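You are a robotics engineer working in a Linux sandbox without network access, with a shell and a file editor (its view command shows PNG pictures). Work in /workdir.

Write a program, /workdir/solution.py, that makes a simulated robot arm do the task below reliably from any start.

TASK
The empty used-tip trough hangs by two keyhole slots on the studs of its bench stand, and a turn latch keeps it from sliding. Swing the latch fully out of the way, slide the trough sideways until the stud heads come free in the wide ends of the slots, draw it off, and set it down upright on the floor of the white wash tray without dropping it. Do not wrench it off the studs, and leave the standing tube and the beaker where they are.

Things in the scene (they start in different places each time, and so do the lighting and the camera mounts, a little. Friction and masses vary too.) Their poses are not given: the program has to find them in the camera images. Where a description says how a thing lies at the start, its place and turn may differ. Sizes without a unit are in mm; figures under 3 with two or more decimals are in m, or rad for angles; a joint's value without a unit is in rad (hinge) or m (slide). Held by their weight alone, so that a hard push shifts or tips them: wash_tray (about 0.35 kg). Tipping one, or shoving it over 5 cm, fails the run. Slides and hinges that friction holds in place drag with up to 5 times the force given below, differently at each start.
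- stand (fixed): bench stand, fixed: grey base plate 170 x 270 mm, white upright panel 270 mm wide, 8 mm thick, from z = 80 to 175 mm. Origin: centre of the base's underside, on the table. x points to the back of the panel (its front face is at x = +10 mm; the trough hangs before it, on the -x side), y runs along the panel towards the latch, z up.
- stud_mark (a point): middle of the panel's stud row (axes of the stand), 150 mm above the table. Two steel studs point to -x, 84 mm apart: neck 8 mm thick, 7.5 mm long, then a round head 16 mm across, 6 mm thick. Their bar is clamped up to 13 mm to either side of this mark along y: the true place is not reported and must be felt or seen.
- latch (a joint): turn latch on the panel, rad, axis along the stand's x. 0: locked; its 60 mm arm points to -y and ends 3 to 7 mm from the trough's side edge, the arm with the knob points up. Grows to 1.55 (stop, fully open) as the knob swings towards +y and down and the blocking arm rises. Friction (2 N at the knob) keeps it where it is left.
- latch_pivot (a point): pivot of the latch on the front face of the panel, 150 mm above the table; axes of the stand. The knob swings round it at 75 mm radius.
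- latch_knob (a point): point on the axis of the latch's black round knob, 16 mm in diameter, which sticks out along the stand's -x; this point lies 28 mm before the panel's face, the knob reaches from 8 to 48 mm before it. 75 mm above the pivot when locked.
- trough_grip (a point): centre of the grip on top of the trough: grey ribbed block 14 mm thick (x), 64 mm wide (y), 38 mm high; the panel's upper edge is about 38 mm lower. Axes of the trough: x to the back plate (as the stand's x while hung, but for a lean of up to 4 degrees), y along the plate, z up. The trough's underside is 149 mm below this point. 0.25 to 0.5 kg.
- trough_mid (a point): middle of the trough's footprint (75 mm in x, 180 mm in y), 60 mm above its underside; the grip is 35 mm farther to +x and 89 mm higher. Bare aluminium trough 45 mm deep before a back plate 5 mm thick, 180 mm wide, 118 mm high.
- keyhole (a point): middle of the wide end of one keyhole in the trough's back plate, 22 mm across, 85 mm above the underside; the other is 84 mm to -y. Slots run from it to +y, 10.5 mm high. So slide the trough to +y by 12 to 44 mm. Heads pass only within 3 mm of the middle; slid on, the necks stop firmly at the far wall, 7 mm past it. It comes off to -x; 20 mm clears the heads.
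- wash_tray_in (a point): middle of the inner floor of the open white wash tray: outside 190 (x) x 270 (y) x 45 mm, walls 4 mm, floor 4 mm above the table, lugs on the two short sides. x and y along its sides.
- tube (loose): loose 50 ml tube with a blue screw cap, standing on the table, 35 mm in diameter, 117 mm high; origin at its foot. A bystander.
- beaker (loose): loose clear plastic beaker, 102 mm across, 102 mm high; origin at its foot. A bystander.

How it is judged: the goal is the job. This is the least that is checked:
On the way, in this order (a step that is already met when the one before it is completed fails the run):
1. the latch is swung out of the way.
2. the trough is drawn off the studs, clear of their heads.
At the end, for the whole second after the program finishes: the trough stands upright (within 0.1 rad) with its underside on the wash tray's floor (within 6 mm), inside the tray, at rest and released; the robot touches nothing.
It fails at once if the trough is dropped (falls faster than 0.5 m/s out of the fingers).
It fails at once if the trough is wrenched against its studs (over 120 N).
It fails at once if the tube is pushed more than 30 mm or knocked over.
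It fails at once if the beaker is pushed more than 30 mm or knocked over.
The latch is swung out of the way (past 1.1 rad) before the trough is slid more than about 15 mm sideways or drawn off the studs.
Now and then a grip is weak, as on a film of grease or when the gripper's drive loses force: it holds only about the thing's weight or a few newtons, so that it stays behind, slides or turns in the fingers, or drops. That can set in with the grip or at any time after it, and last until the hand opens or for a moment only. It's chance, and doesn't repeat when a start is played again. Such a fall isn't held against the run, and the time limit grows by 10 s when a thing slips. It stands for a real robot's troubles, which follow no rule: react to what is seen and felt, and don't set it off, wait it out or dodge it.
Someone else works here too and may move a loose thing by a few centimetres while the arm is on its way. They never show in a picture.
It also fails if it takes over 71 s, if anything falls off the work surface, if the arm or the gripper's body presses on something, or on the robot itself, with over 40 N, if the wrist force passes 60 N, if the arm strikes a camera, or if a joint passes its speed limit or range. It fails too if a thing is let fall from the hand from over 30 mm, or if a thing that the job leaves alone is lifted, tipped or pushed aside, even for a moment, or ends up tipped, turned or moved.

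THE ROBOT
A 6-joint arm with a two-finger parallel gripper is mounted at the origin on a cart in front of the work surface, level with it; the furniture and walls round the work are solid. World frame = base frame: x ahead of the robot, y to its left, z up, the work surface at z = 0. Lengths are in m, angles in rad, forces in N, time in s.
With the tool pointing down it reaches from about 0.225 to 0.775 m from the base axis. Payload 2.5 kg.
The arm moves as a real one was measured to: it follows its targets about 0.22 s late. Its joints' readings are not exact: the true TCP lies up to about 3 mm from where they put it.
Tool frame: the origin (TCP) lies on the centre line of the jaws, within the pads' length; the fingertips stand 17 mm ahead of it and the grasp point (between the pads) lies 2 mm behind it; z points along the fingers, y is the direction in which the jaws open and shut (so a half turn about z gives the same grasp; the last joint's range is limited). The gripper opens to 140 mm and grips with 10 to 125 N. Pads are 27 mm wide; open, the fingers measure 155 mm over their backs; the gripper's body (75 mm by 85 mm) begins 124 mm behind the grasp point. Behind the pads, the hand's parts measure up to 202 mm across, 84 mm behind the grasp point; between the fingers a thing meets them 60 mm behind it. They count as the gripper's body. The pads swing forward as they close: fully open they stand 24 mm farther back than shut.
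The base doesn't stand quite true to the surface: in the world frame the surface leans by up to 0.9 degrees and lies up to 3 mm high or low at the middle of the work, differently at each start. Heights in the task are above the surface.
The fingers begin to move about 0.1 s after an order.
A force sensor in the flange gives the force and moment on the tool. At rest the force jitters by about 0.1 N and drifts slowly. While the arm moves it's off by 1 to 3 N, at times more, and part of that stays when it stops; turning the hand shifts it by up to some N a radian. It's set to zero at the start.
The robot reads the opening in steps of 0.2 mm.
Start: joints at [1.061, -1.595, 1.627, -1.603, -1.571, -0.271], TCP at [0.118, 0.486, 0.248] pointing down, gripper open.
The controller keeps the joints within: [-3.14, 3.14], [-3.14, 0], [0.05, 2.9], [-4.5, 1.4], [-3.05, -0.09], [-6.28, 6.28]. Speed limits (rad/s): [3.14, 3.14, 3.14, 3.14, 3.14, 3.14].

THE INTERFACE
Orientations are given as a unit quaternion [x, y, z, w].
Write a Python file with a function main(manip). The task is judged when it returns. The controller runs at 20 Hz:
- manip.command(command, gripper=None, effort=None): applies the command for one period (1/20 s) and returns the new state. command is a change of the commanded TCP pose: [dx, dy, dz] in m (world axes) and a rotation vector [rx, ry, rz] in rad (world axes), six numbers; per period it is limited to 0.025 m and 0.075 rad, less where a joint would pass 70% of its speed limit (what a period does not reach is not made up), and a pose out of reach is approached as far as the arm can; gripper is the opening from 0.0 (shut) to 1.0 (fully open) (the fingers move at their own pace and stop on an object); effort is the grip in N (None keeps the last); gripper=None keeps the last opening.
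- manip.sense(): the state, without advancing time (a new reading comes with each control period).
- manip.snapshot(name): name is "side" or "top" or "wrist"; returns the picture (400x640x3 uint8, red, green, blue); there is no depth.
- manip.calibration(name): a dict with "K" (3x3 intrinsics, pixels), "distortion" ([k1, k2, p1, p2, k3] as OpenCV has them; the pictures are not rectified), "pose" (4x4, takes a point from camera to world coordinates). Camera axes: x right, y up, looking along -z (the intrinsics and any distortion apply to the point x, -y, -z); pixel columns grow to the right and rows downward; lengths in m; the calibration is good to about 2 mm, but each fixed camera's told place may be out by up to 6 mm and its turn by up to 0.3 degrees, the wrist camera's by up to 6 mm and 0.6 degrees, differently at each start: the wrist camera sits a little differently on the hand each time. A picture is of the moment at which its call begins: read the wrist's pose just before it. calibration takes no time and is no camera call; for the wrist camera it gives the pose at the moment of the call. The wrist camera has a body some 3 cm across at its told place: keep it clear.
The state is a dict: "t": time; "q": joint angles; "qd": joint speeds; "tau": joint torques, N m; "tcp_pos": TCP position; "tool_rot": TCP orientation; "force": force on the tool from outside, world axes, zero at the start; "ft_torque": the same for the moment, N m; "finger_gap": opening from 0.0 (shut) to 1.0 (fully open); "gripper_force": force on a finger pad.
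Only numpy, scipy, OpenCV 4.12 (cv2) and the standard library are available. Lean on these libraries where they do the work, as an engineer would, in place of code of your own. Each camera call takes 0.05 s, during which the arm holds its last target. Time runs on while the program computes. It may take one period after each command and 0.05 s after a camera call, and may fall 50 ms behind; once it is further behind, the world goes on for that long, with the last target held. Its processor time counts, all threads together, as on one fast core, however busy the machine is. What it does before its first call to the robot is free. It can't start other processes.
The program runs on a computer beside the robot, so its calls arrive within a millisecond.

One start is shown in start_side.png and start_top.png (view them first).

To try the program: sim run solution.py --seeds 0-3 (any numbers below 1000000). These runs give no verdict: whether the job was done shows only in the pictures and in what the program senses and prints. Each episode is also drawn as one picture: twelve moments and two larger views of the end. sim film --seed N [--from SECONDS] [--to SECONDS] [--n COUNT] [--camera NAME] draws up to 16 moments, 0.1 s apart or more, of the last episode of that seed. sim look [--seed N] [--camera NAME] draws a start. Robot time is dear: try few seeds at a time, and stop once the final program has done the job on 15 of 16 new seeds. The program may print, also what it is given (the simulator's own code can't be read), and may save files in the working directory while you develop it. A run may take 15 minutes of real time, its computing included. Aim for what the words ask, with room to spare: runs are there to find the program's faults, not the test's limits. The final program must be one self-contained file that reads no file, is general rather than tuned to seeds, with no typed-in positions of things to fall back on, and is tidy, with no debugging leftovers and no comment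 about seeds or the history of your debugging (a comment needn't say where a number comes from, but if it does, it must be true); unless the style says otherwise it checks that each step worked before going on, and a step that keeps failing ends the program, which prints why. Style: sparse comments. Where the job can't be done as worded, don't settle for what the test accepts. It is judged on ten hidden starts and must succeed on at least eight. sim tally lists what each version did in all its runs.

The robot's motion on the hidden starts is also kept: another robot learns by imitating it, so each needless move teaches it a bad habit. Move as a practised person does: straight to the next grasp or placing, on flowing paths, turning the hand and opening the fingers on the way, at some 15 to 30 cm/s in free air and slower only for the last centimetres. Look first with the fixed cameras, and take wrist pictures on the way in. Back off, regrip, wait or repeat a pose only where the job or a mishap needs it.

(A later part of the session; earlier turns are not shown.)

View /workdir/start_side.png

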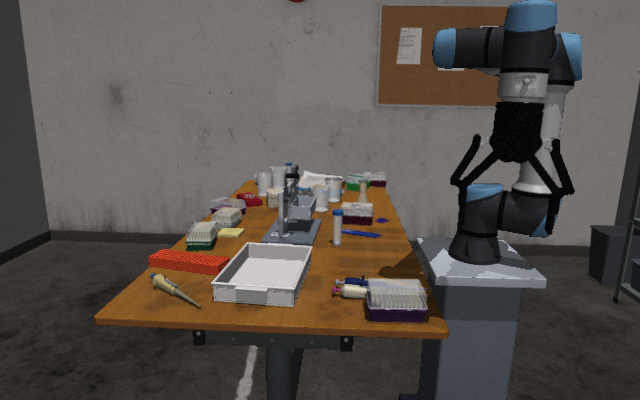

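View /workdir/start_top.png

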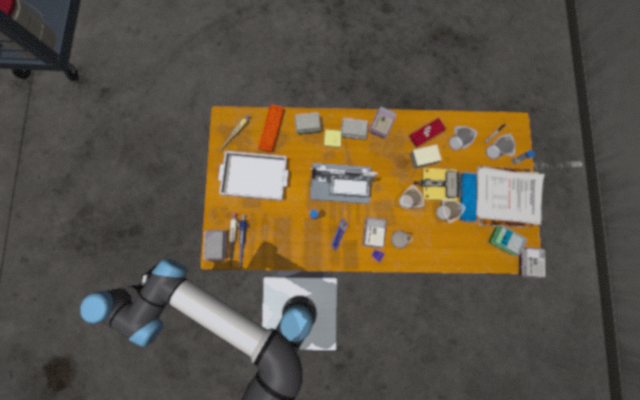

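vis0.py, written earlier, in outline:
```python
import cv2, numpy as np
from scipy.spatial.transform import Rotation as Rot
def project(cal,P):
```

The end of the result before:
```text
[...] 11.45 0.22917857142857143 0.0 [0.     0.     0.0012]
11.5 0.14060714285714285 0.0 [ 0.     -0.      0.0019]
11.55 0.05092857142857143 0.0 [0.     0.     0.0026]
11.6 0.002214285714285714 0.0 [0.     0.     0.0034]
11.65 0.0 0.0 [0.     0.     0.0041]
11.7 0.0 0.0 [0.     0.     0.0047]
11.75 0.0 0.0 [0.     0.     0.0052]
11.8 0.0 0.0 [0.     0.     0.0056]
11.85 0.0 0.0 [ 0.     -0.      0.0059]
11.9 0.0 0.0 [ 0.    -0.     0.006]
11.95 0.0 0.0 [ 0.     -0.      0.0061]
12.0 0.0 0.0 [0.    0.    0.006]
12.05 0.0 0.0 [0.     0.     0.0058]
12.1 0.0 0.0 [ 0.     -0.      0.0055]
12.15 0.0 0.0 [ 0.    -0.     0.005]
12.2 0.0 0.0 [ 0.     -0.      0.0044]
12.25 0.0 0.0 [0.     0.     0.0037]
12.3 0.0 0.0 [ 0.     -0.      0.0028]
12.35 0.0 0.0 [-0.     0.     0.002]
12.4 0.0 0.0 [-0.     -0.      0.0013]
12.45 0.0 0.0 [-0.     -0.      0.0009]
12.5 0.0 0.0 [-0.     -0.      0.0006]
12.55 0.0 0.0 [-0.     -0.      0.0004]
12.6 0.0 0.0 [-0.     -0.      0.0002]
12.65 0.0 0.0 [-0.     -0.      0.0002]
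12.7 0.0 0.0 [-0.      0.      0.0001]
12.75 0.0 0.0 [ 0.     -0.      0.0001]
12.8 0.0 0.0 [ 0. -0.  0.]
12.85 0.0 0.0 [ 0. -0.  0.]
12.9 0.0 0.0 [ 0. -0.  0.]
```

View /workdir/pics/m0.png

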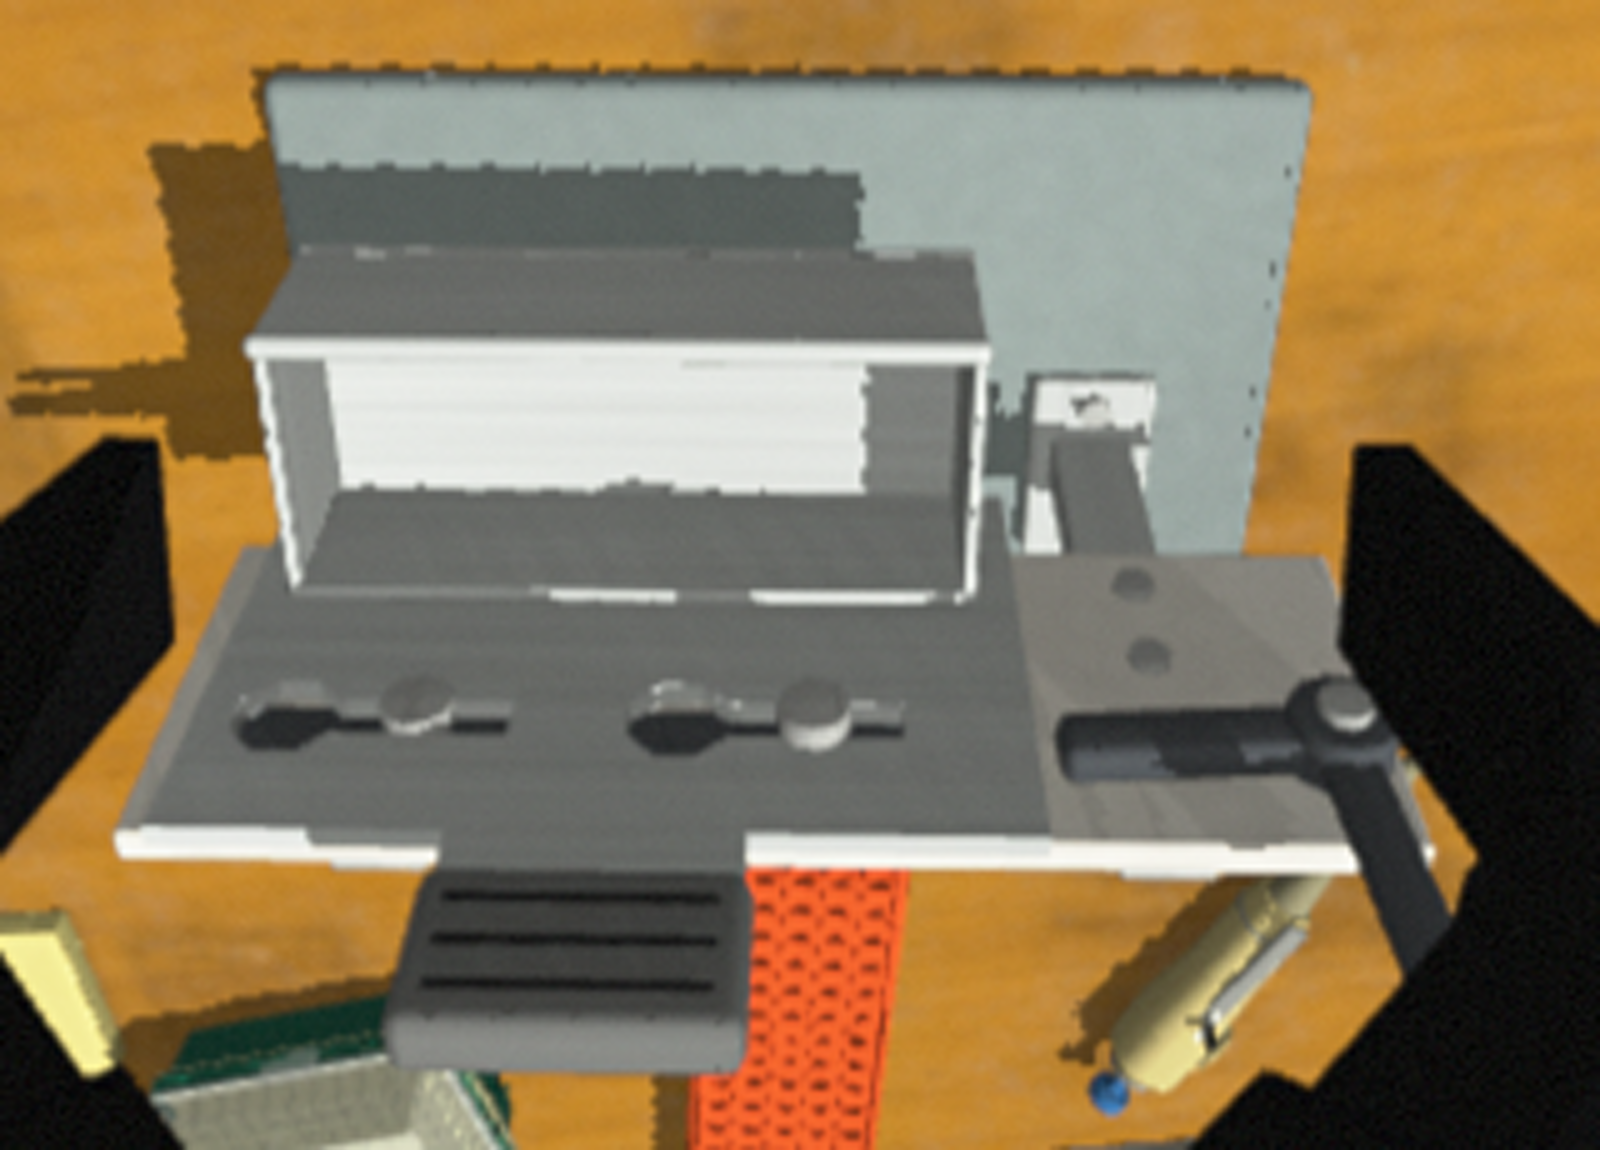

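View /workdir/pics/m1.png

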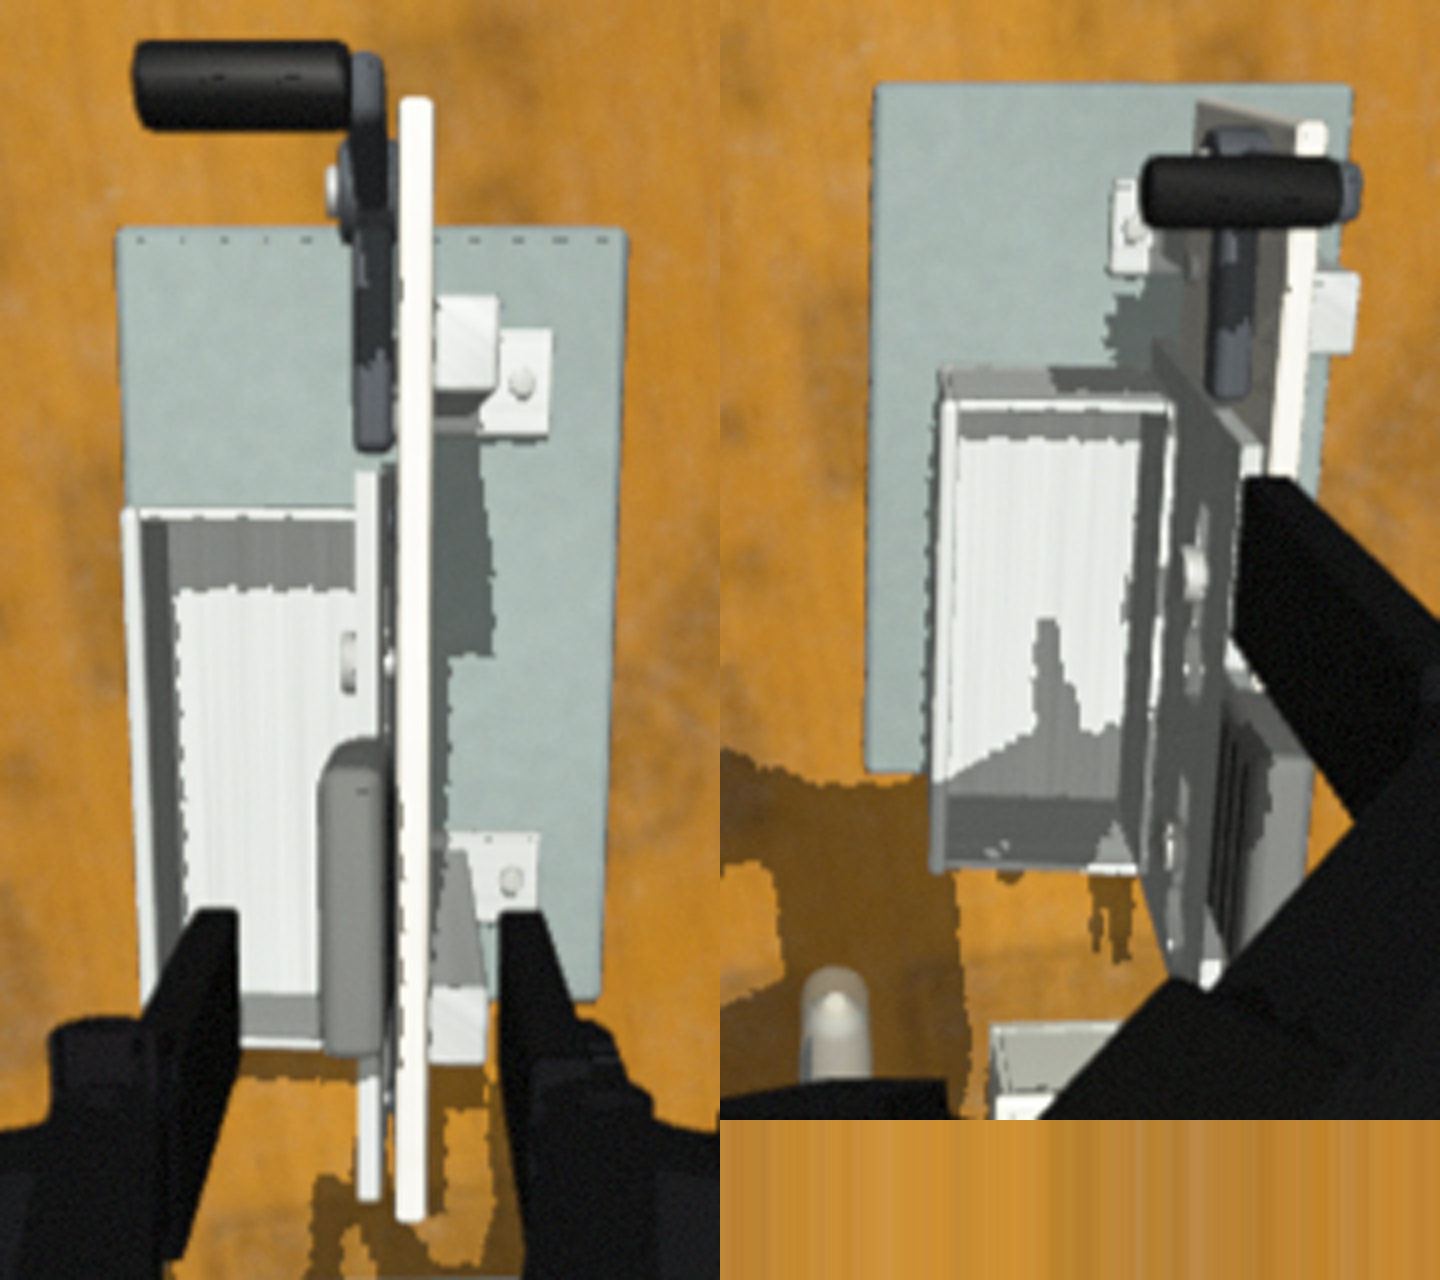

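```bash
cd /workdir; cat > tri.py <<'E'
import pickle,numpy as np
from vis0 import *
from scipy.optimize import least_squares
np.set_printoptions(precision=4,suppress=True,linewidth=200)
d=pickle.load(open('data/e0.pkl','rb')); S=d['shots']
def px(v,X,Y):
    o,k={1:((160,150),5),4:((220,0),4),0:((120,120),4)}[v]; return np.array(o)+(np.array([X,Y])+.5)/k-.5
obs=[(1,268,78,(-85,-135,'b')),(1,1310,85,(-85,135,'b')),(1,117,857,(18,-135,175)),(1,117,828,(10,-135,175)),(1,1432,850,(10,135,175)),(1,245,548,(10,-135,80)),(1,1325,558,(10,135,80)),
(4,118,228,(-85,135,'b')),(4,628,230,(85,135,'b')),(4,600,1000,(85,-135,'b')),(4,417,97,(14,135,175)),(4,411,1220,(14,-135,175)),
(0,875,85,(-85,135,'b')),(0,1353,88,(85,135,'b')),(0,865,772,(-85,-135,'b')),(0,1312,122,(14,135,175)),
(4,135,85,('k0','ky','kz')),(0,1143,192,('k0','ky','kz')),(4,350,85,('k1','ky','kz')),(0,1340,190,('k1','ky','kz')),(1,1347,700,('px','py',150)),(4,327,192,('px','py',150)),
(1,247,342,('rx','r0','rz')),(1,990,347,('rx','r1','rz')),(4,122,508,('rx','r1','rz')),(0,942,398,('rx','r1','rz')),(0,930,870,('rx','r0','rz')),
(4,357,471,('tx','t1','tz')),(4,358,1200,('tx','t0','tz')),(0,1243,447,('tx','t1','tz')),(1,1050,838,('tx','t1','tz')),
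(1,568,1045,('gx','gy','gz')),(4,350,910,('gx','gy','gz')),
(1,813,708,('sx','sy',150)),(4,341,662,('sx','sy',150)),(1,415,703,('sx','sy2',150))]
names=sorted({c for o in obs for c in o[3] if isinstance(c,str)})
def cam(v,h):
    c=dict(S[v][1]); D=np.eye(4); D[:3,3]=h[:3]; D[:3,:3]=Rot.from_rotvec(h[3:]).as_matrix(); c['pose']=c['pose']@D; return c
def res(x):
    R=Rot.from_rotvec(x[3:6]); m=dict(zip(names,x[12:])); r=[]
    for v,X,Y,p in obs:
        p=np.array([m.get(c,c) for c in p])/1000
        r+=list(project(cam(v,x[6:12]),R.apply(p)+x[:3])-px(v,X,Y))
    return np.r_[r,x[6:9]/.006,x[9:12]/.01]
x0=np.r_[.565,.195,0,0,0,-.157,np.zeros(6),np.full(len(names),50.)]
s=least_squares(res,x0,x_scale='jac'); print(s.x[:12]); print(dict(zip(names,s.x[12:].round(1)))); print(s.fun.round(1))
# finger tips in tool frame
for v,pts in ((1,[(157,440),(1356,447)]),(4,[(237,909),(500,912)])):
    st=S[v][2]; Rt=Rot.from_quat(st['tool_rot'])
    for p in pts:
        sg=-1 if p is pts[0] else 1
        f=least_squares(lambda a:project(cam(v,s.x[6:12]),st['tcp_pos']+Rt.apply([a[0],a[1],.017-(.024 if v==1 else .002)]))-px(v,*p),[0,0]);print(v,f.x)
T=S[0][1]['pose'];st=S[0][2];Rt=Rot.from_quat(st['tool_rot']);print(Rt.inv().apply(T[:3,3]-st['tcp_pos']),Rt.inv().as_matrix()@T[:3,:3])
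E
python3 tri.py
```

```text
[ 0.5606  0.1971  0.0011  0.0112 -0.0033 -0.1626  0.0008  0.0036  0.0015  0.0058  0.0068 -0.0013]
{'b': np.float64(8.1), 'gx': np.float64(1.1), 'gy': np.float64(-33.6), 'gz': np.float64(230.2), 'k0': np.float64(-38.1), 'k1': np.float64(2.1), 'ky': np.float64(124.5), 'kz': np.float64(228.2), 'px': np.float64(-7.1), 'py': np.float64(120.6), 'r0': np.float64(-114.3), 'r1': np.float64(46.1), 'rx': np.float64(-67.2), 'rz': np.float64(107.8), 'sx': np.float64(-3.7), 'sy': np.float64(8.4), 'sy2': np.float64(-76.2), 't0': np.float64(-125.5), 't1': np.float64(55.4), 'tx': np.float64(0.9), 'tz': np.float64(182.1)}
[-0.   0.4  0.3  0.5  0.4  0.6 -1.1  0.9  0.6  0.  -0.1 -0.9 -0.2 -0.5 -0.   0.5  0.2  0.3  0.1 -0.1 -0.2  0.4 -0.2  0.1 -0.2 -0.4 -0.  -0.7 -0.2 -0.5  0.  -0.2 -0.1 -0.2  0.1 -0.1  0.5 -0.2 -0.6
  0.6 -0.1 -0.   0.  -0.1  0.2 -0.4  0.3  0.1  0.2 -0.   0.1  0.4 -0.1  0.3 -0.2  0.3  0.2 -0.  -0.2 -0.6 -0.2  0.3 -0.1  0.  -0.  -0.1 -0.  -0.5  0.7 -0.   0.  -0.5  0.1  0.6  0.3  0.6  0.7 -0.1]
1 [ 0.0136 -0.0689]
1 [0.0127 0.0719]
4 [ 0.0138 -0.0198]
4 [0.0133 0.0228]
[ 0.0741  0.0075 -0.2069] [[ 0.0002  0.9748  0.2232]
 [ 1.     -0.0002  0.    ]
 [ 0.0001  0.2232 -0.9748]]
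```

```bash
cd /workdir; cat > part_vision.py <<'E'
"""Unlatch the used-tip trough, take it off its keyhole studs and stand it in the wash tray."""
import cv2
import numpy as np
from scipy.ndimage import convolve1d, map_coordinates
from scipy.optimize import approx_fprime, least_squares
from scipy.spatial.transform import Rotation

cv2.setNumThreads(1)

DT = 0.05
FULL_GAP = 0.140
FINGERTIP = 0.017

# In the stand's frame.
PIVOT = np.array([0.010, 0.121, 0.150])
KNOB_ARM, KNOB_RADIUS, LATCH_STOP = 0.075, 0.008, 1.55
HUNG_GRIP = np.array([0.0055, -0.034, 0.213])

# In the trough's frame, whose origin is the centre of the grip.
TROUGH_MID_X, UNDERSIDE = -0.035, -0.149
TRAY_FLOOR = 0.004

# What an edge separates: a pale thing from the wood, a bright or a dark thing from its background.
PALE, BRIGHT, DARK = range(3)
X, Y, Z = np.eye(3)


class Failure(Exception):
    pass


def pose(shift, turn=(0.0, 0.0, 0.0)):
    T = np.eye(4)
    T[:3, :3] = cv2.Rodrigues(np.array(turn, float))[0]
    T[:3, 3] = shift
    return T


def apply(T, points):
    return np.asarray(points) @ T[:3, :3].T + T[:3, 3]


def tool_pose(state):
    return pose(state["tcp_pos"], Rotation.from_quat(state["tool_rot"]).as_rotvec())


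def fingertip(gap):
    """How far the tips stand ahead of the TCP; they swing back on 100 mm links as they open."""
    return FINGERTIP - 0.1 + np.sqrt(0.1 ** 2 - (gap / 2 - 0.005) ** 2)


def edge(a, b, outward, kind, part=0, step=0.008):
    """Sample points of a straight edge, as rows: point, direction, outward, kind, part."""
    a, b = np.array(a, float), np.array(b, float)
    length = np.linalg.norm(b - a)
    points = np.linspace(a, b, max(2, round(length / step)))
    return np.c_[points, np.tile(np.r_[(b - a) / length, outward, kind, part], (len(points), 1))]


def outline(eye, half_x, half_y, height, lug=0.0):
    """Silhouette against the bench of a flat box, seen from a point in the box's frame."""
    rows = []
    for s in (-1, 1):
        z = 0.0 if s * eye[0] > half_x else height
        rows.append(edge([s * half_x, 0.01 - half_y, z], [s * half_x, half_y - 0.01, z], s * X, PALE))
        z = 0.0 if s * eye[1] > half_y else height
        for t in (-1, 1):
            rows.append(edge([t * (lug + 0.004), s * half_y, z], [t * (half_x - 0.008), s * half_y, z],
                             s * Y, PALE, step=0.006))
    return rows


def hidden(eye, points, boxes):
    """Which points lie behind one of the boxes, each given as (frame, low corner, high corner)."""
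    result = np.zeros(len(points), bool)
    for frame, low, high in boxes:
        inverse = np.linalg.inv(frame)
        start = apply(inverse, eye)
        ray = apply(inverse, points) - start + 1e-12
        a, b = (np.array(low) - start) / ray, (np.array(high) - start) / ray
        enter, leave = np.minimum(a, b).max(1), np.maximum(a, b).min(1)
        result |= (enter < leave) & (enter < 0.95)
    return result


class View:
    """A picture with the camera's and the hand's pose at that moment."""

    def __init__(self, manip, name):
        state, calibration = manip.sense(), manip.calibration(name)
        self.on_wrist = name == "wrist"
        self.tool, self.gap = tool_pose(state), state["finger_gap"] * FULL_GAP
        self.K, self.distortion, self.told = (np.array(calibration[k]) for k in ("K", "distortion", "pose"))
        image = manip.snapshot(name).astype(np.float32)
        red, blue = image[..., 0], image[..., 2]
        self.grey = cv2.cvtColor(image, cv2.COLOR_RGB2GRAY)
        self.pale = np.clip(1.15 - 2.0 * (red - blue) / (red + blue + 10), 0, 1)
        self.layers = [self.pale, self.grey / 130, 1 - np.minimum(self.grey, 90) / 75]

    def camera(self, mount):
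        return self.told @ pose(mount[:3], mount[3:]) if self.on_wrist else self.told

    def project(self, camera, points):
        c = (points - camera[:3, 3]) @ camera[:3, :3]
        x, y = c[..., 0] / -c[..., 2], c[..., 1] / c[..., 2]
        k1, k2, p1, p2, k3 = self.distortion
        r = x * x + y * y
        f = 1 + r * (k1 + r * (k2 + r * k3))
        u = x * f + 2 * p1 * x * y + p2 * (r + 2 * x * x)
        v = y * f + 2 * p2 * x * y + p1 * (r + 2 * y * y)
        return np.stack([self.K[0, 0] * u + self.K[0, 2], self.K[1, 1] * v + self.K[1, 2]], -1)

    def finger_boxes(self):
        if not self.on_wrist:
            return []
        inner, tip = self.gap / 2 - 0.002, fingertip(self.gap) + 0.002
        boxes = [(self.tool, [-0.024, -0.11, -0.16], [0.024, 0.11, tip - 0.055])]
        for low, high in ((inner, inner + 0.015), (-inner - 0.015, -inner)):
            boxes.append((self.tool, [-0.016, low, -0.16], [0.016, high, tip]))
        return boxes


class Body:
    """Parameters of a thing, with their covariance, fitted to its edges in successive pictures."""

    def __init__(self, x, sigma):
        self.x, self.cov = np.array(x, float), np.diag(np.square(sigma))
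        self.support = 0.0

    def loosen(self, index, sigma):
        self.cov[index, index] += np.square(sigma)

    def world(self, view, x, points, parts):
        frames = np.array(self.frames(view, x))[parts]
        return np.einsum("nij,nj->ni", frames[:, :3, :3], points) + frames[:, :3, 3]

    def pixels(self, view, x, edges, offset=0.0):
        points = self.world(view, x, edges[:, :3] + offset, edges[:, 10].astype(int))
        return view.project(view.camera(self.mount(x)), points)

    def visible_edges(self, view, x):
        eye = view.camera(self.mount(x))[:3, 3]
        edges = np.vstack(self.edges(view, x, eye))
        points = self.world(view, x, edges[:, :3], edges[:, 10].astype(int))
        uv = self.pixels(view, x, edges)
        inside = ((uv > 3) & (uv < np.array(view.grey.shape[::-1]) - 4)).all(1)
        return edges[inside & ~hidden(eye, points, self.screens(view, x))]

    def responses(self, view, x, edges, reach):
        """Edge strength along each sample's outward normal, in half-pixel steps."""
        uv = self.pixels(view, x, edges)
        along = self.pixels(view, x, edges, 0.001 * edges[:, 3:6]) - uv
        normal = np.c_[along[:, 1], -along[:, 0]] / np.linalg.norm(along, axis=1, keepdims=True)
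        outward = self.pixels(view, x, edges, 0.001 * edges[:, 6:9]) - uv
        normal *= np.where((normal * outward).sum(1) < 0, -1, 1)[:, None]
        steps = np.arange(-2 * reach - 3, 2 * reach + 4) / 2
        line = uv[:, None] + steps[:, None] * normal[:, None]
        profile = np.zeros(line.shape[:2])
        for kind, layer in enumerate(view.layers):
            rows = edges[:, 9] == kind
            profile[rows] = map_coordinates(layer, [line[rows, :, 1], line[rows, :, 0]], order=1, mode="nearest")
        return uv, normal, convolve1d(profile, np.array([-1, -2, -2, 0, 2, 2, 1]) / 5, axis=1)[:, 3:-3]

    def jacobian(self, view, x, edges, normal):
        return approx_fprime(x, lambda p: (self.pixels(view, p, edges) * normal).sum(1), 1e-6)

    def search(self, view, x, index, spans, count):
        """The best of a grid of changes to some of the parameters."""
        edges = self.visible_edges(view, x)
        if len(edges) < 8:
            return x
        reach = 70
        _, normal, strength = self.responses(view, x, edges, reach)
        strength = cv2.GaussianBlur(cv2.dilate(strength.clip(0, 0.7), np.ones((1, 5))), (9, 1), 0)
        grid = np.stack(np.meshgrid(*(np.linspace(-s, s, n) for s, n in zip(spans, count))), -1)
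        grid = grid.reshape(-1, len(index))
        moves = grid @ self.jacobian(view, x, edges, normal)[:, index].T
        columns = np.rint(2 * (moves + reach)).astype(int).clip(0, 4 * reach)
        score = strength[np.arange(len(edges)), columns].mean(1) - 0.02 * np.square(grid / spans).sum(1)
        x = x.copy()
        x[index] += grid[score.argmax()]
        return x

    def refine(self, view, x, reaches=(5, 3)):
        """Generator: one round of edge matching per control period. Keeps the result if it fits."""
        root = np.linalg.cholesky(np.linalg.inv(self.cov)).T
        self.support = 0.0
        for reach in reaches:
            edges = self.visible_edges(view, x)
            if len(edges) < 8:
                return
            _, normal, strength = self.responses(view, x, edges, reach)
            rows, peak = np.arange(len(edges)), strength[:, 1:-1].argmax(1) + 1
            left, top, right = (strength[rows, peak + k] for k in (-1, 0, 1))
            found = (top > 0.2) & (top >= left) & (top >= right)
            if found.sum() < 8:
                return
            miss = ((peak + (right - left) / (2 * (2 * top - left - right) + 1e-9)) / 2 - reach)[found]
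            A = np.vstack([self.jacobian(view, x, edges[found], normal[found]), root])
            b = np.r_[miss, root @ (self.x - x)]
            fit = least_squares(lambda d: A @ d - b, np.zeros(len(x)), lambda d: A.copy(),
                                loss="soft_l1", f_scale=0.7, x_scale="jac", max_nfev=15)
            x = x + fit.x
            good = np.abs(fit.fun[:len(miss)]) < 1.2
            yield
        self.support = good.sum() / len(edges)
        if self.support > 0.4:
            A = np.vstack([A[:len(miss)][good], root])
            self.x, self.cov = x, np.linalg.inv(A.T @ A)


class Stand(Body):
    """Position (0-2), yaw (3), lean (4, 5), latch angle (6), error of the wrist camera's mount (7-12)."""

    def __init__(self, x, y, yaw):
        super().__init__([x, y, 0, yaw] + [0] * 9,
                         [0.02, 0.02, 0.003, 0.1, 0.007, 0.007, 0.05] + [0.004] * 3 + [0.006] * 3)

    yaw = property(lambda self: self.x[3])
    latch = property(lambda self: self.x[6])

    def mount(self, x=None):
        return (self.x if x is None else x)[7:]

    def frame(self, x=None):
        x = self.x if x is None else x
        return pose(x[:3], [x[4], x[5], 0]) @ pose(0, x[3] * Z)

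    def frames(self, view, x):
        stand = self.frame(x)
        return [stand, stand @ pose(PIVOT, -x[6] * X), view.tool]

    def edges(self, view, x, eye):
        stand, latch, _ = self.frames(view, x)
        rows = outline(apply(np.linalg.inv(stand), eye), 0.085, 0.135, 0.008)
        if not view.on_wrist:
            return rows
        for side, face in ((-1, 0.010), (1, 0.018)):
            rows.append(edge([face, -0.13, 0.175], [face, 0.13, 0.175], side * X, BRIGHT))
        sight = apply(np.linalg.inv(latch), eye) - KNOB_ARM * Z
        across = np.cross(X, sight) / np.linalg.norm(sight[1:])
        for out in (across, -across):
            rim = KNOB_ARM * Z + KNOB_RADIUS * out
            rows.append(edge(rim - 0.044 * X, rim - 0.012 * X, out, DARK, 1, 0.003))
        return rows

    def screens(self, view, x):
        stand, latch, _ = self.frames(view, x)
        return view.finger_boxes() + [
            (stand, [-0.072, -0.13, 0.06], [0.01, 0.1, 0.112]),
            (stand, [-0.003, -0.14, 0.075], [0.022, 0.14, 0.18]),
            (stand, [0.018, -0.11, 0.0], [0.042, 0.11, 0.175]),
            (stand, [-0.009, -0.07, 0.18], [0.012, 0.045, 0.235]),
            (latch, [-0.05, -0.01, 0.065], [0.0, 0.01, 0.085]),
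            (latch, [-0.01, -0.062, -0.01], [0.0, 0.01, 0.075])]

    def look(self, view, first=False):
        self.loosen([0, 1, 2], 0.0007)
        x = self.x
        if first:
            x = self.search(view, x, [0, 1, 3], [0.02, 0.02, 0.07], [17, 17, 9])
            yield
        yield from self.refine(view, x)


class Fingers(Body):
    """The wrist camera's mount error, from where the fingertips appear."""

    def __init__(self):
        super().__init__(np.zeros(6), [0.004] * 3 + [0.006] * 3)

    def mount(self, x):
        return x

    def frames(self, view, x):
        return [view.tool]

    def edges(self, view, x, eye):
        z, rows = fingertip(view.gap), []
        for s in (-1, 1):
            y = s * view.gap / 2
            rows.append(edge([-0.011, y, z], [0.011, y, z], -s * Y, DARK, step=0.0015))
            rows.append(edge([0.0135, y + s * 0.0015, z], [0.0135, y + s * 0.0055, z], X, DARK, step=0.0005))
        return rows

    def screens(self, view, x):
        return []

    def look(self, view):
        yield from self.refine(view, self.search(view, self.x, [0, 1], [0.01, 0.01], [21, 21]))


class Tray(Body):
    """Position (0, 1) and yaw (2) on the surface on which the stand is fixed."""

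    def __init__(self, x, y, yaw, stand):
        super().__init__([x, y, yaw], [0.02, 0.02, 0.1])
        self.stand, self.load = stand, []

    yaw = property(lambda self: self.x[2])

    def mount(self, x):
        return self.stand.mount()

    def frame(self, x=None):
        x = self.x if x is None else x
        s = self.stand.x
        height = s[2] + s[4] * (x[1] - s[1]) - s[5] * (x[0] - s[0])
        return pose([x[0], x[1], height], x[2] * Z)

    def frames(self, view, x):
        return [self.frame(x)]

    def edges(self, view, x, eye):
        return outline(apply(np.linalg.inv(self.frame(x)), eye), 0.095, 0.135, 0.045, lug=0.05)

    def screens(self, view, x):
        return self.stand.screens(view, self.stand.x) + [(view.tool, *box) for box in self.load]

    def look(self, view, span):
        self.loosen([0, 1, 2], [span / 4, span / 4, span])
        x = self.search(view, self.x, [0, 1, 2], [span, span, 3 * span], [25, 25, 9])
        yield
        yield from self.refine(view, x)


def finish(job):
    for _ in job:
        pass


def survey(view):
    """Find the stand and the tray: the two large pale rectangles on the wood within reach."""
    cell = 0.006
    xs, ys = np.meshgrid(np.arange(0.15, 0.95, cell), np.arange(-0.75, 0.75, cell), indexing="ij")
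    uv = view.project(view.told, np.stack([xs, ys, np.full_like(xs, 0.02)], -1)).astype(np.float32)
    pale, grey = (cv2.remap(layer, uv, None, cv2.INTER_LINEAR) for layer in (view.pale, view.grey))
    a, b = np.mgrid[-34:35, -34:35] * cell
    yaws, scores = np.radians(np.arange(-32, 33, 4)), []
    for yaw in yaws:
        u, v = a * np.cos(yaw) + b * np.sin(yaw), b * np.cos(yaw) - a * np.sin(yaw)
        margin = np.maximum(np.abs(u) - 0.09, np.abs(v) - 0.137)
        core, ring = margin < 0, (margin > 0.008) & (margin < 0.032)
        scores.append(cv2.filter2D(pale, -1, (core / core.sum() - ring / ring.sum()).astype(np.float32)))
    score, turn = np.max(scores, 0), yaws[np.argmax(scores, 0)]
    score[np.hypot(xs, ys) > 0.8] = 0
    found = []
    for _ in range(2):
        at = np.unravel_index(score.argmax(), score.shape)
        if score[at] < 0.4:
            raise Failure("the stand and the tray are not both in the overhead picture")
        distance = np.hypot(xs - xs[at], ys - ys[at])
        middle = grey[distance < 0.08]
        found.append((middle.mean() - middle.std(), xs[at], ys[at], turn[at]))
        score[distance < 0.2] = 0
    mottled, white = sorted(found)
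    stand = Stand(*mottled[1:])
    finish(stand.look(view, first=True))
    stand = Stand(*stand.x[[0, 1, 3]])
    tray = Tray(*white[1:], stand)
    finish(tray.look(view, 0.025))
    return stand, tray
E
cat > tv.py <<'E'
import pickle,glob,time,sys
exec(open('part_vision.py').read())
np.set_printoptions(precision=4,suppress=True,linewidth=200)
class M:
    def __init__(s,img,cal,st): s.i,s.c,s.s=img,cal,st
    def sense(s): return s.s
    def calibration(s,n): return s.c
    def snapshot(s,n): return s.i
def mk(img,cal,st,name='wrist'):
    v=View(M(img,cal,st),name); v.img=img; return v
def draw(v,bodies,k=2):
    im=cv2.resize(v.img[...,::-1],None,fx=k,fy=k,interpolation=cv2.INTER_CUBIC)
    for b in bodies:
        e=b.visible_edges(v,b.x)
        for p,kk in zip(b.pixels(v,b.x,e),e[:,9]): cv2.circle(im,tuple(np.rint((p+.5)*k-.5).astype(int).tolist()),1,[(255,0,0),(0,0,255),(0,255,0),(255,0,255)][int(kk)],-1)
    return im
def grid(a,n):
    a=a+[a[0]*0]*(-len(a)%n); return np.vstack([np.hstack(a[i:i+n]) for i in range(0,len(a),n)])
if __name__=='__main__':
    ims=[]
    for f in sorted(glob.glob('data/p*'),key=lambda f:int(f[6:].split('_')[0])):
        d=pickle.load(open(f,'rb')); t=time.time(); v=mk(*d['top'],d['s'],'top'); s,tr=survey(v); t1=time.time()
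        w=mk(*d['wrist'],d['s']); F=Fingers(); finish(F.look(w))
        print(f[5:8],round(t1-t,3),round(time.time()-t1,3),s.x[:4],tr.x,round(tr.support,2),F.x,round(F.support,2))
        ims.append(draw(v,[s,tr])[240:480,380:860])
    cv2.imwrite('pics/m0.png',grid(ims,4))
    d=pickle.load(open('data/e0.pkl','rb')); s,tr=survey(mk(*d['top'],d['shots'][0][2],'top'))
    F=Fingers(); ims=[]
    for i,sh in enumerate(d['shots']):
        v=mk(*sh); F2=Fingers(); finish(F2.look(v)); print('F',F2.x,F2.support)
        if i==0: s.x[7:]=F2.x; s.cov[7:,7:]=F2.cov
        t=time.time(); finish(s.look(v,i==0)); print(round(time.time()-t,3),s.x,s.support); 
        t=time.time(); finish(tr.look(v,.05)); print(' tray',round(time.time()-t,3),tr.x,tr.support); ims.append(draw(v,[s,F2,tr])[:,200:1080])
    cv2.imwrite('pics/m1.png',grid(ims,2))
E
OMP_NUM_THREADS=1 python3 tv.py
```

View /workdir/pics/m0.png

View /workdir/pics/m1.png

```text
p0_ 0.093 0.008 [ 0.5009  0.1954  0.     -0.2011] [ 0.564 -0.204  0.   ] 0.0 [-0.0022  0.0045 -0.0024  0.0007  0.0002 -0.0037] 1.0
p1_ 0.066 0.008 [ 0.5714 -0.2677  0.      0.1791] [0.57 0.09 0.  ] 0.22 [ 0.0028  0.0037 -0.0016  0.001  -0.0011 -0.0004] 0.67
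p2_ 0.059 0.007 [ 0.5461 -0.1614  0.      0.0331] [0.6   0.246 0.   ] 0.04 [-0.001   0.0014 -0.0043  0.0003  0.0004  0.001 ] 1.0
p3_ 0.065 0.008 [ 0.5581  0.1905  0.     -0.1638] [ 0.576  -0.204  -0.1396] 0.34 [-0.0022  0.0051  0.0007  0.0004  0.0009  0.0057] 1.0
p4_ 0.063 0.007 [ 0.5503 -0.2403  0.     -0.0928] [ 0.564   0.252  -0.1396] 0.38 [-0.0026 -0.0036 -0.0004 -0.0014  0.0007  0.0034] 1.0
p5_ 0.063 0.008 [ 0.5312  0.1631  0.     -0.1703] [ 0.576 -0.294  0.   ] 0.27 [-0.001  -0.0012  0.0026 -0.0009 -0.0001 -0.0035] 1.0
p6_ 0.063 0.008 [ 0.564   0.1651  0.     -0.0439] [ 0.552 -0.15   0.   ] 0.0 [-0.004   0.0029 -0.001   0.0005  0.0005 -0.0042] 0.61
p7_ 0.06 0.008 [ 0.5606 -0.094   0.     -0.1097] [0.546 0.27  0.   ] 0.12 [ 0.0002  0.0016 -0.0027  0.0006 -0.0006 -0.0035] 1.0
p8_ 0.066 0.008 [0.5432 0.1612 0.     0.1152] [ 0.5926 -0.2035 -0.0368] 0.7 [ 0.0003  0.0026 -0.0023  0.0008 -0.0001  0.0083] 1.0
p9_ 0.061 0.008 [ 0.5922 -0.123   0.      0.1088] [0.57  0.204 0.   ] 0.12 [-0.0036  0.001  -0.003   0.0002  0.001   0.0026] 1.0
p10 0.061 0.009 [ 0.6004 -0.3093  0.     -0.0705] [0.576 0.114 0.   ] 0.02 [ 0.0028  0.0032  0.0022  0.0008 -0.0012 -0.0026] 1.0
p11 0.069 0.008 [ 0.4719  0.1183  0.     -0.1897] [ 0.546 -0.288  0.   ] 0.06 [-0.0034  0.0051  0.0018  0.0003  0.0012  0.0048] 1.0
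p12 0.069 0.009 [ 0.593  -0.2489  0.     -0.1352] [0.582 0.21  0.   ] 0.1 [ 0.0015  0.0007 -0.0006  0.0003 -0.0006  0.0021] 0.59
p13 0.08 0.009 [ 0.6105 -0.1755  0.     -0.0999] [0.606 0.246 0.   ] 0.0 [-0.0044  0.0015 -0.0041  0.0003  0.0012  0.0029] 1.0
p14 0.065 0.008 [ 0.5286 -0.1701  0.      0.1511] [0.534 0.264 0.   ] 0.1 [-0.0021  0.0033 -0.0019  0.0009  0.0008  0.0031] 1.0
p15 0.074 0.009 [ 0.5526  0.1997  0.     -0.183 ] [ 0.5652 -0.1421 -0.0472] 0.4 [ 0.0058  0.0019 -0.0012  0.0008 -0.0016 -0.0012] 0.61
F [-0.0021  0.0047  0.0004  0.0011  0.0014  0.0054] 1.0
0.014 [ 0.5608  0.1972 -0.001  -0.1541 -0.0005  0.0014  0.0031 -0.0024  0.0047  0.0004  0.0012  0.0003  0.0054] 1.0
 tray 0.002 [ 0.576  -0.204  -0.1396] 0.0
F [-0.0021  0.0047  0.0005  0.001   0.0013  0.004 ] 1.0
0.009 [ 0.5605  0.1976  0.0057 -0.1555  0.0006 -0.0041  0.0112 -0.0025  0.0047  0.0004  0.0013 -0.0001  0.0055] 1.0
 tray 0.009 [ 0.5643 -0.1947 -0.1306] 0.7307692307692307
F [-0.0022  0.0048  0.0003  0.0011  0.0005  0.001 ] 1.0
0.008 [ 0.5596  0.1976  0.0058 -0.1548  0.0011 -0.0041  0.0141 -0.0025  0.0048  0.0004  0.0009  0.      0.0056] 1.0
 tray 0.009 [ 0.5665 -0.1941 -0.1253] 1.0
F [-0.002   0.0042 -0.0023  0.0015  0.0011  0.0018] 0.9565217391304348
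0.009 [ 0.5589  0.1972  0.0047 -0.155   0.0009 -0.0046  0.0076 -0.0023  0.0044  0.0004  0.0027  0.0005  0.0054] 0.9538461538461539
 tray 0.007 [ 0.5668 -0.1944 -0.1258] 1.0
F [-0.0021  0.0047 -0.0039  0.0013  0.0011  0.002 ] 1.0
0.009 [ 0.5598  0.197   0.0043 -0.1545 -0.0012 -0.0057  0.0031 -0.0022  0.0046  0.0004  0.0016  0.001   0.0059] 1.0
 tray 0.001 [ 0.5668 -0.1944 -0.1258] 0.0
F [0. 0. 0. 0. 0. 0.] 0.3695652173913043
0.008 [ 0.5597  0.1972  0.005  -0.1546 -0.0009 -0.0058  0.0056 -0.0022  0.0046  0.0004  0.0018  0.0014  0.0059] 1.0
 tray 0.001 [ 0.5668 -0.1944 -0.1258] 0.0
```

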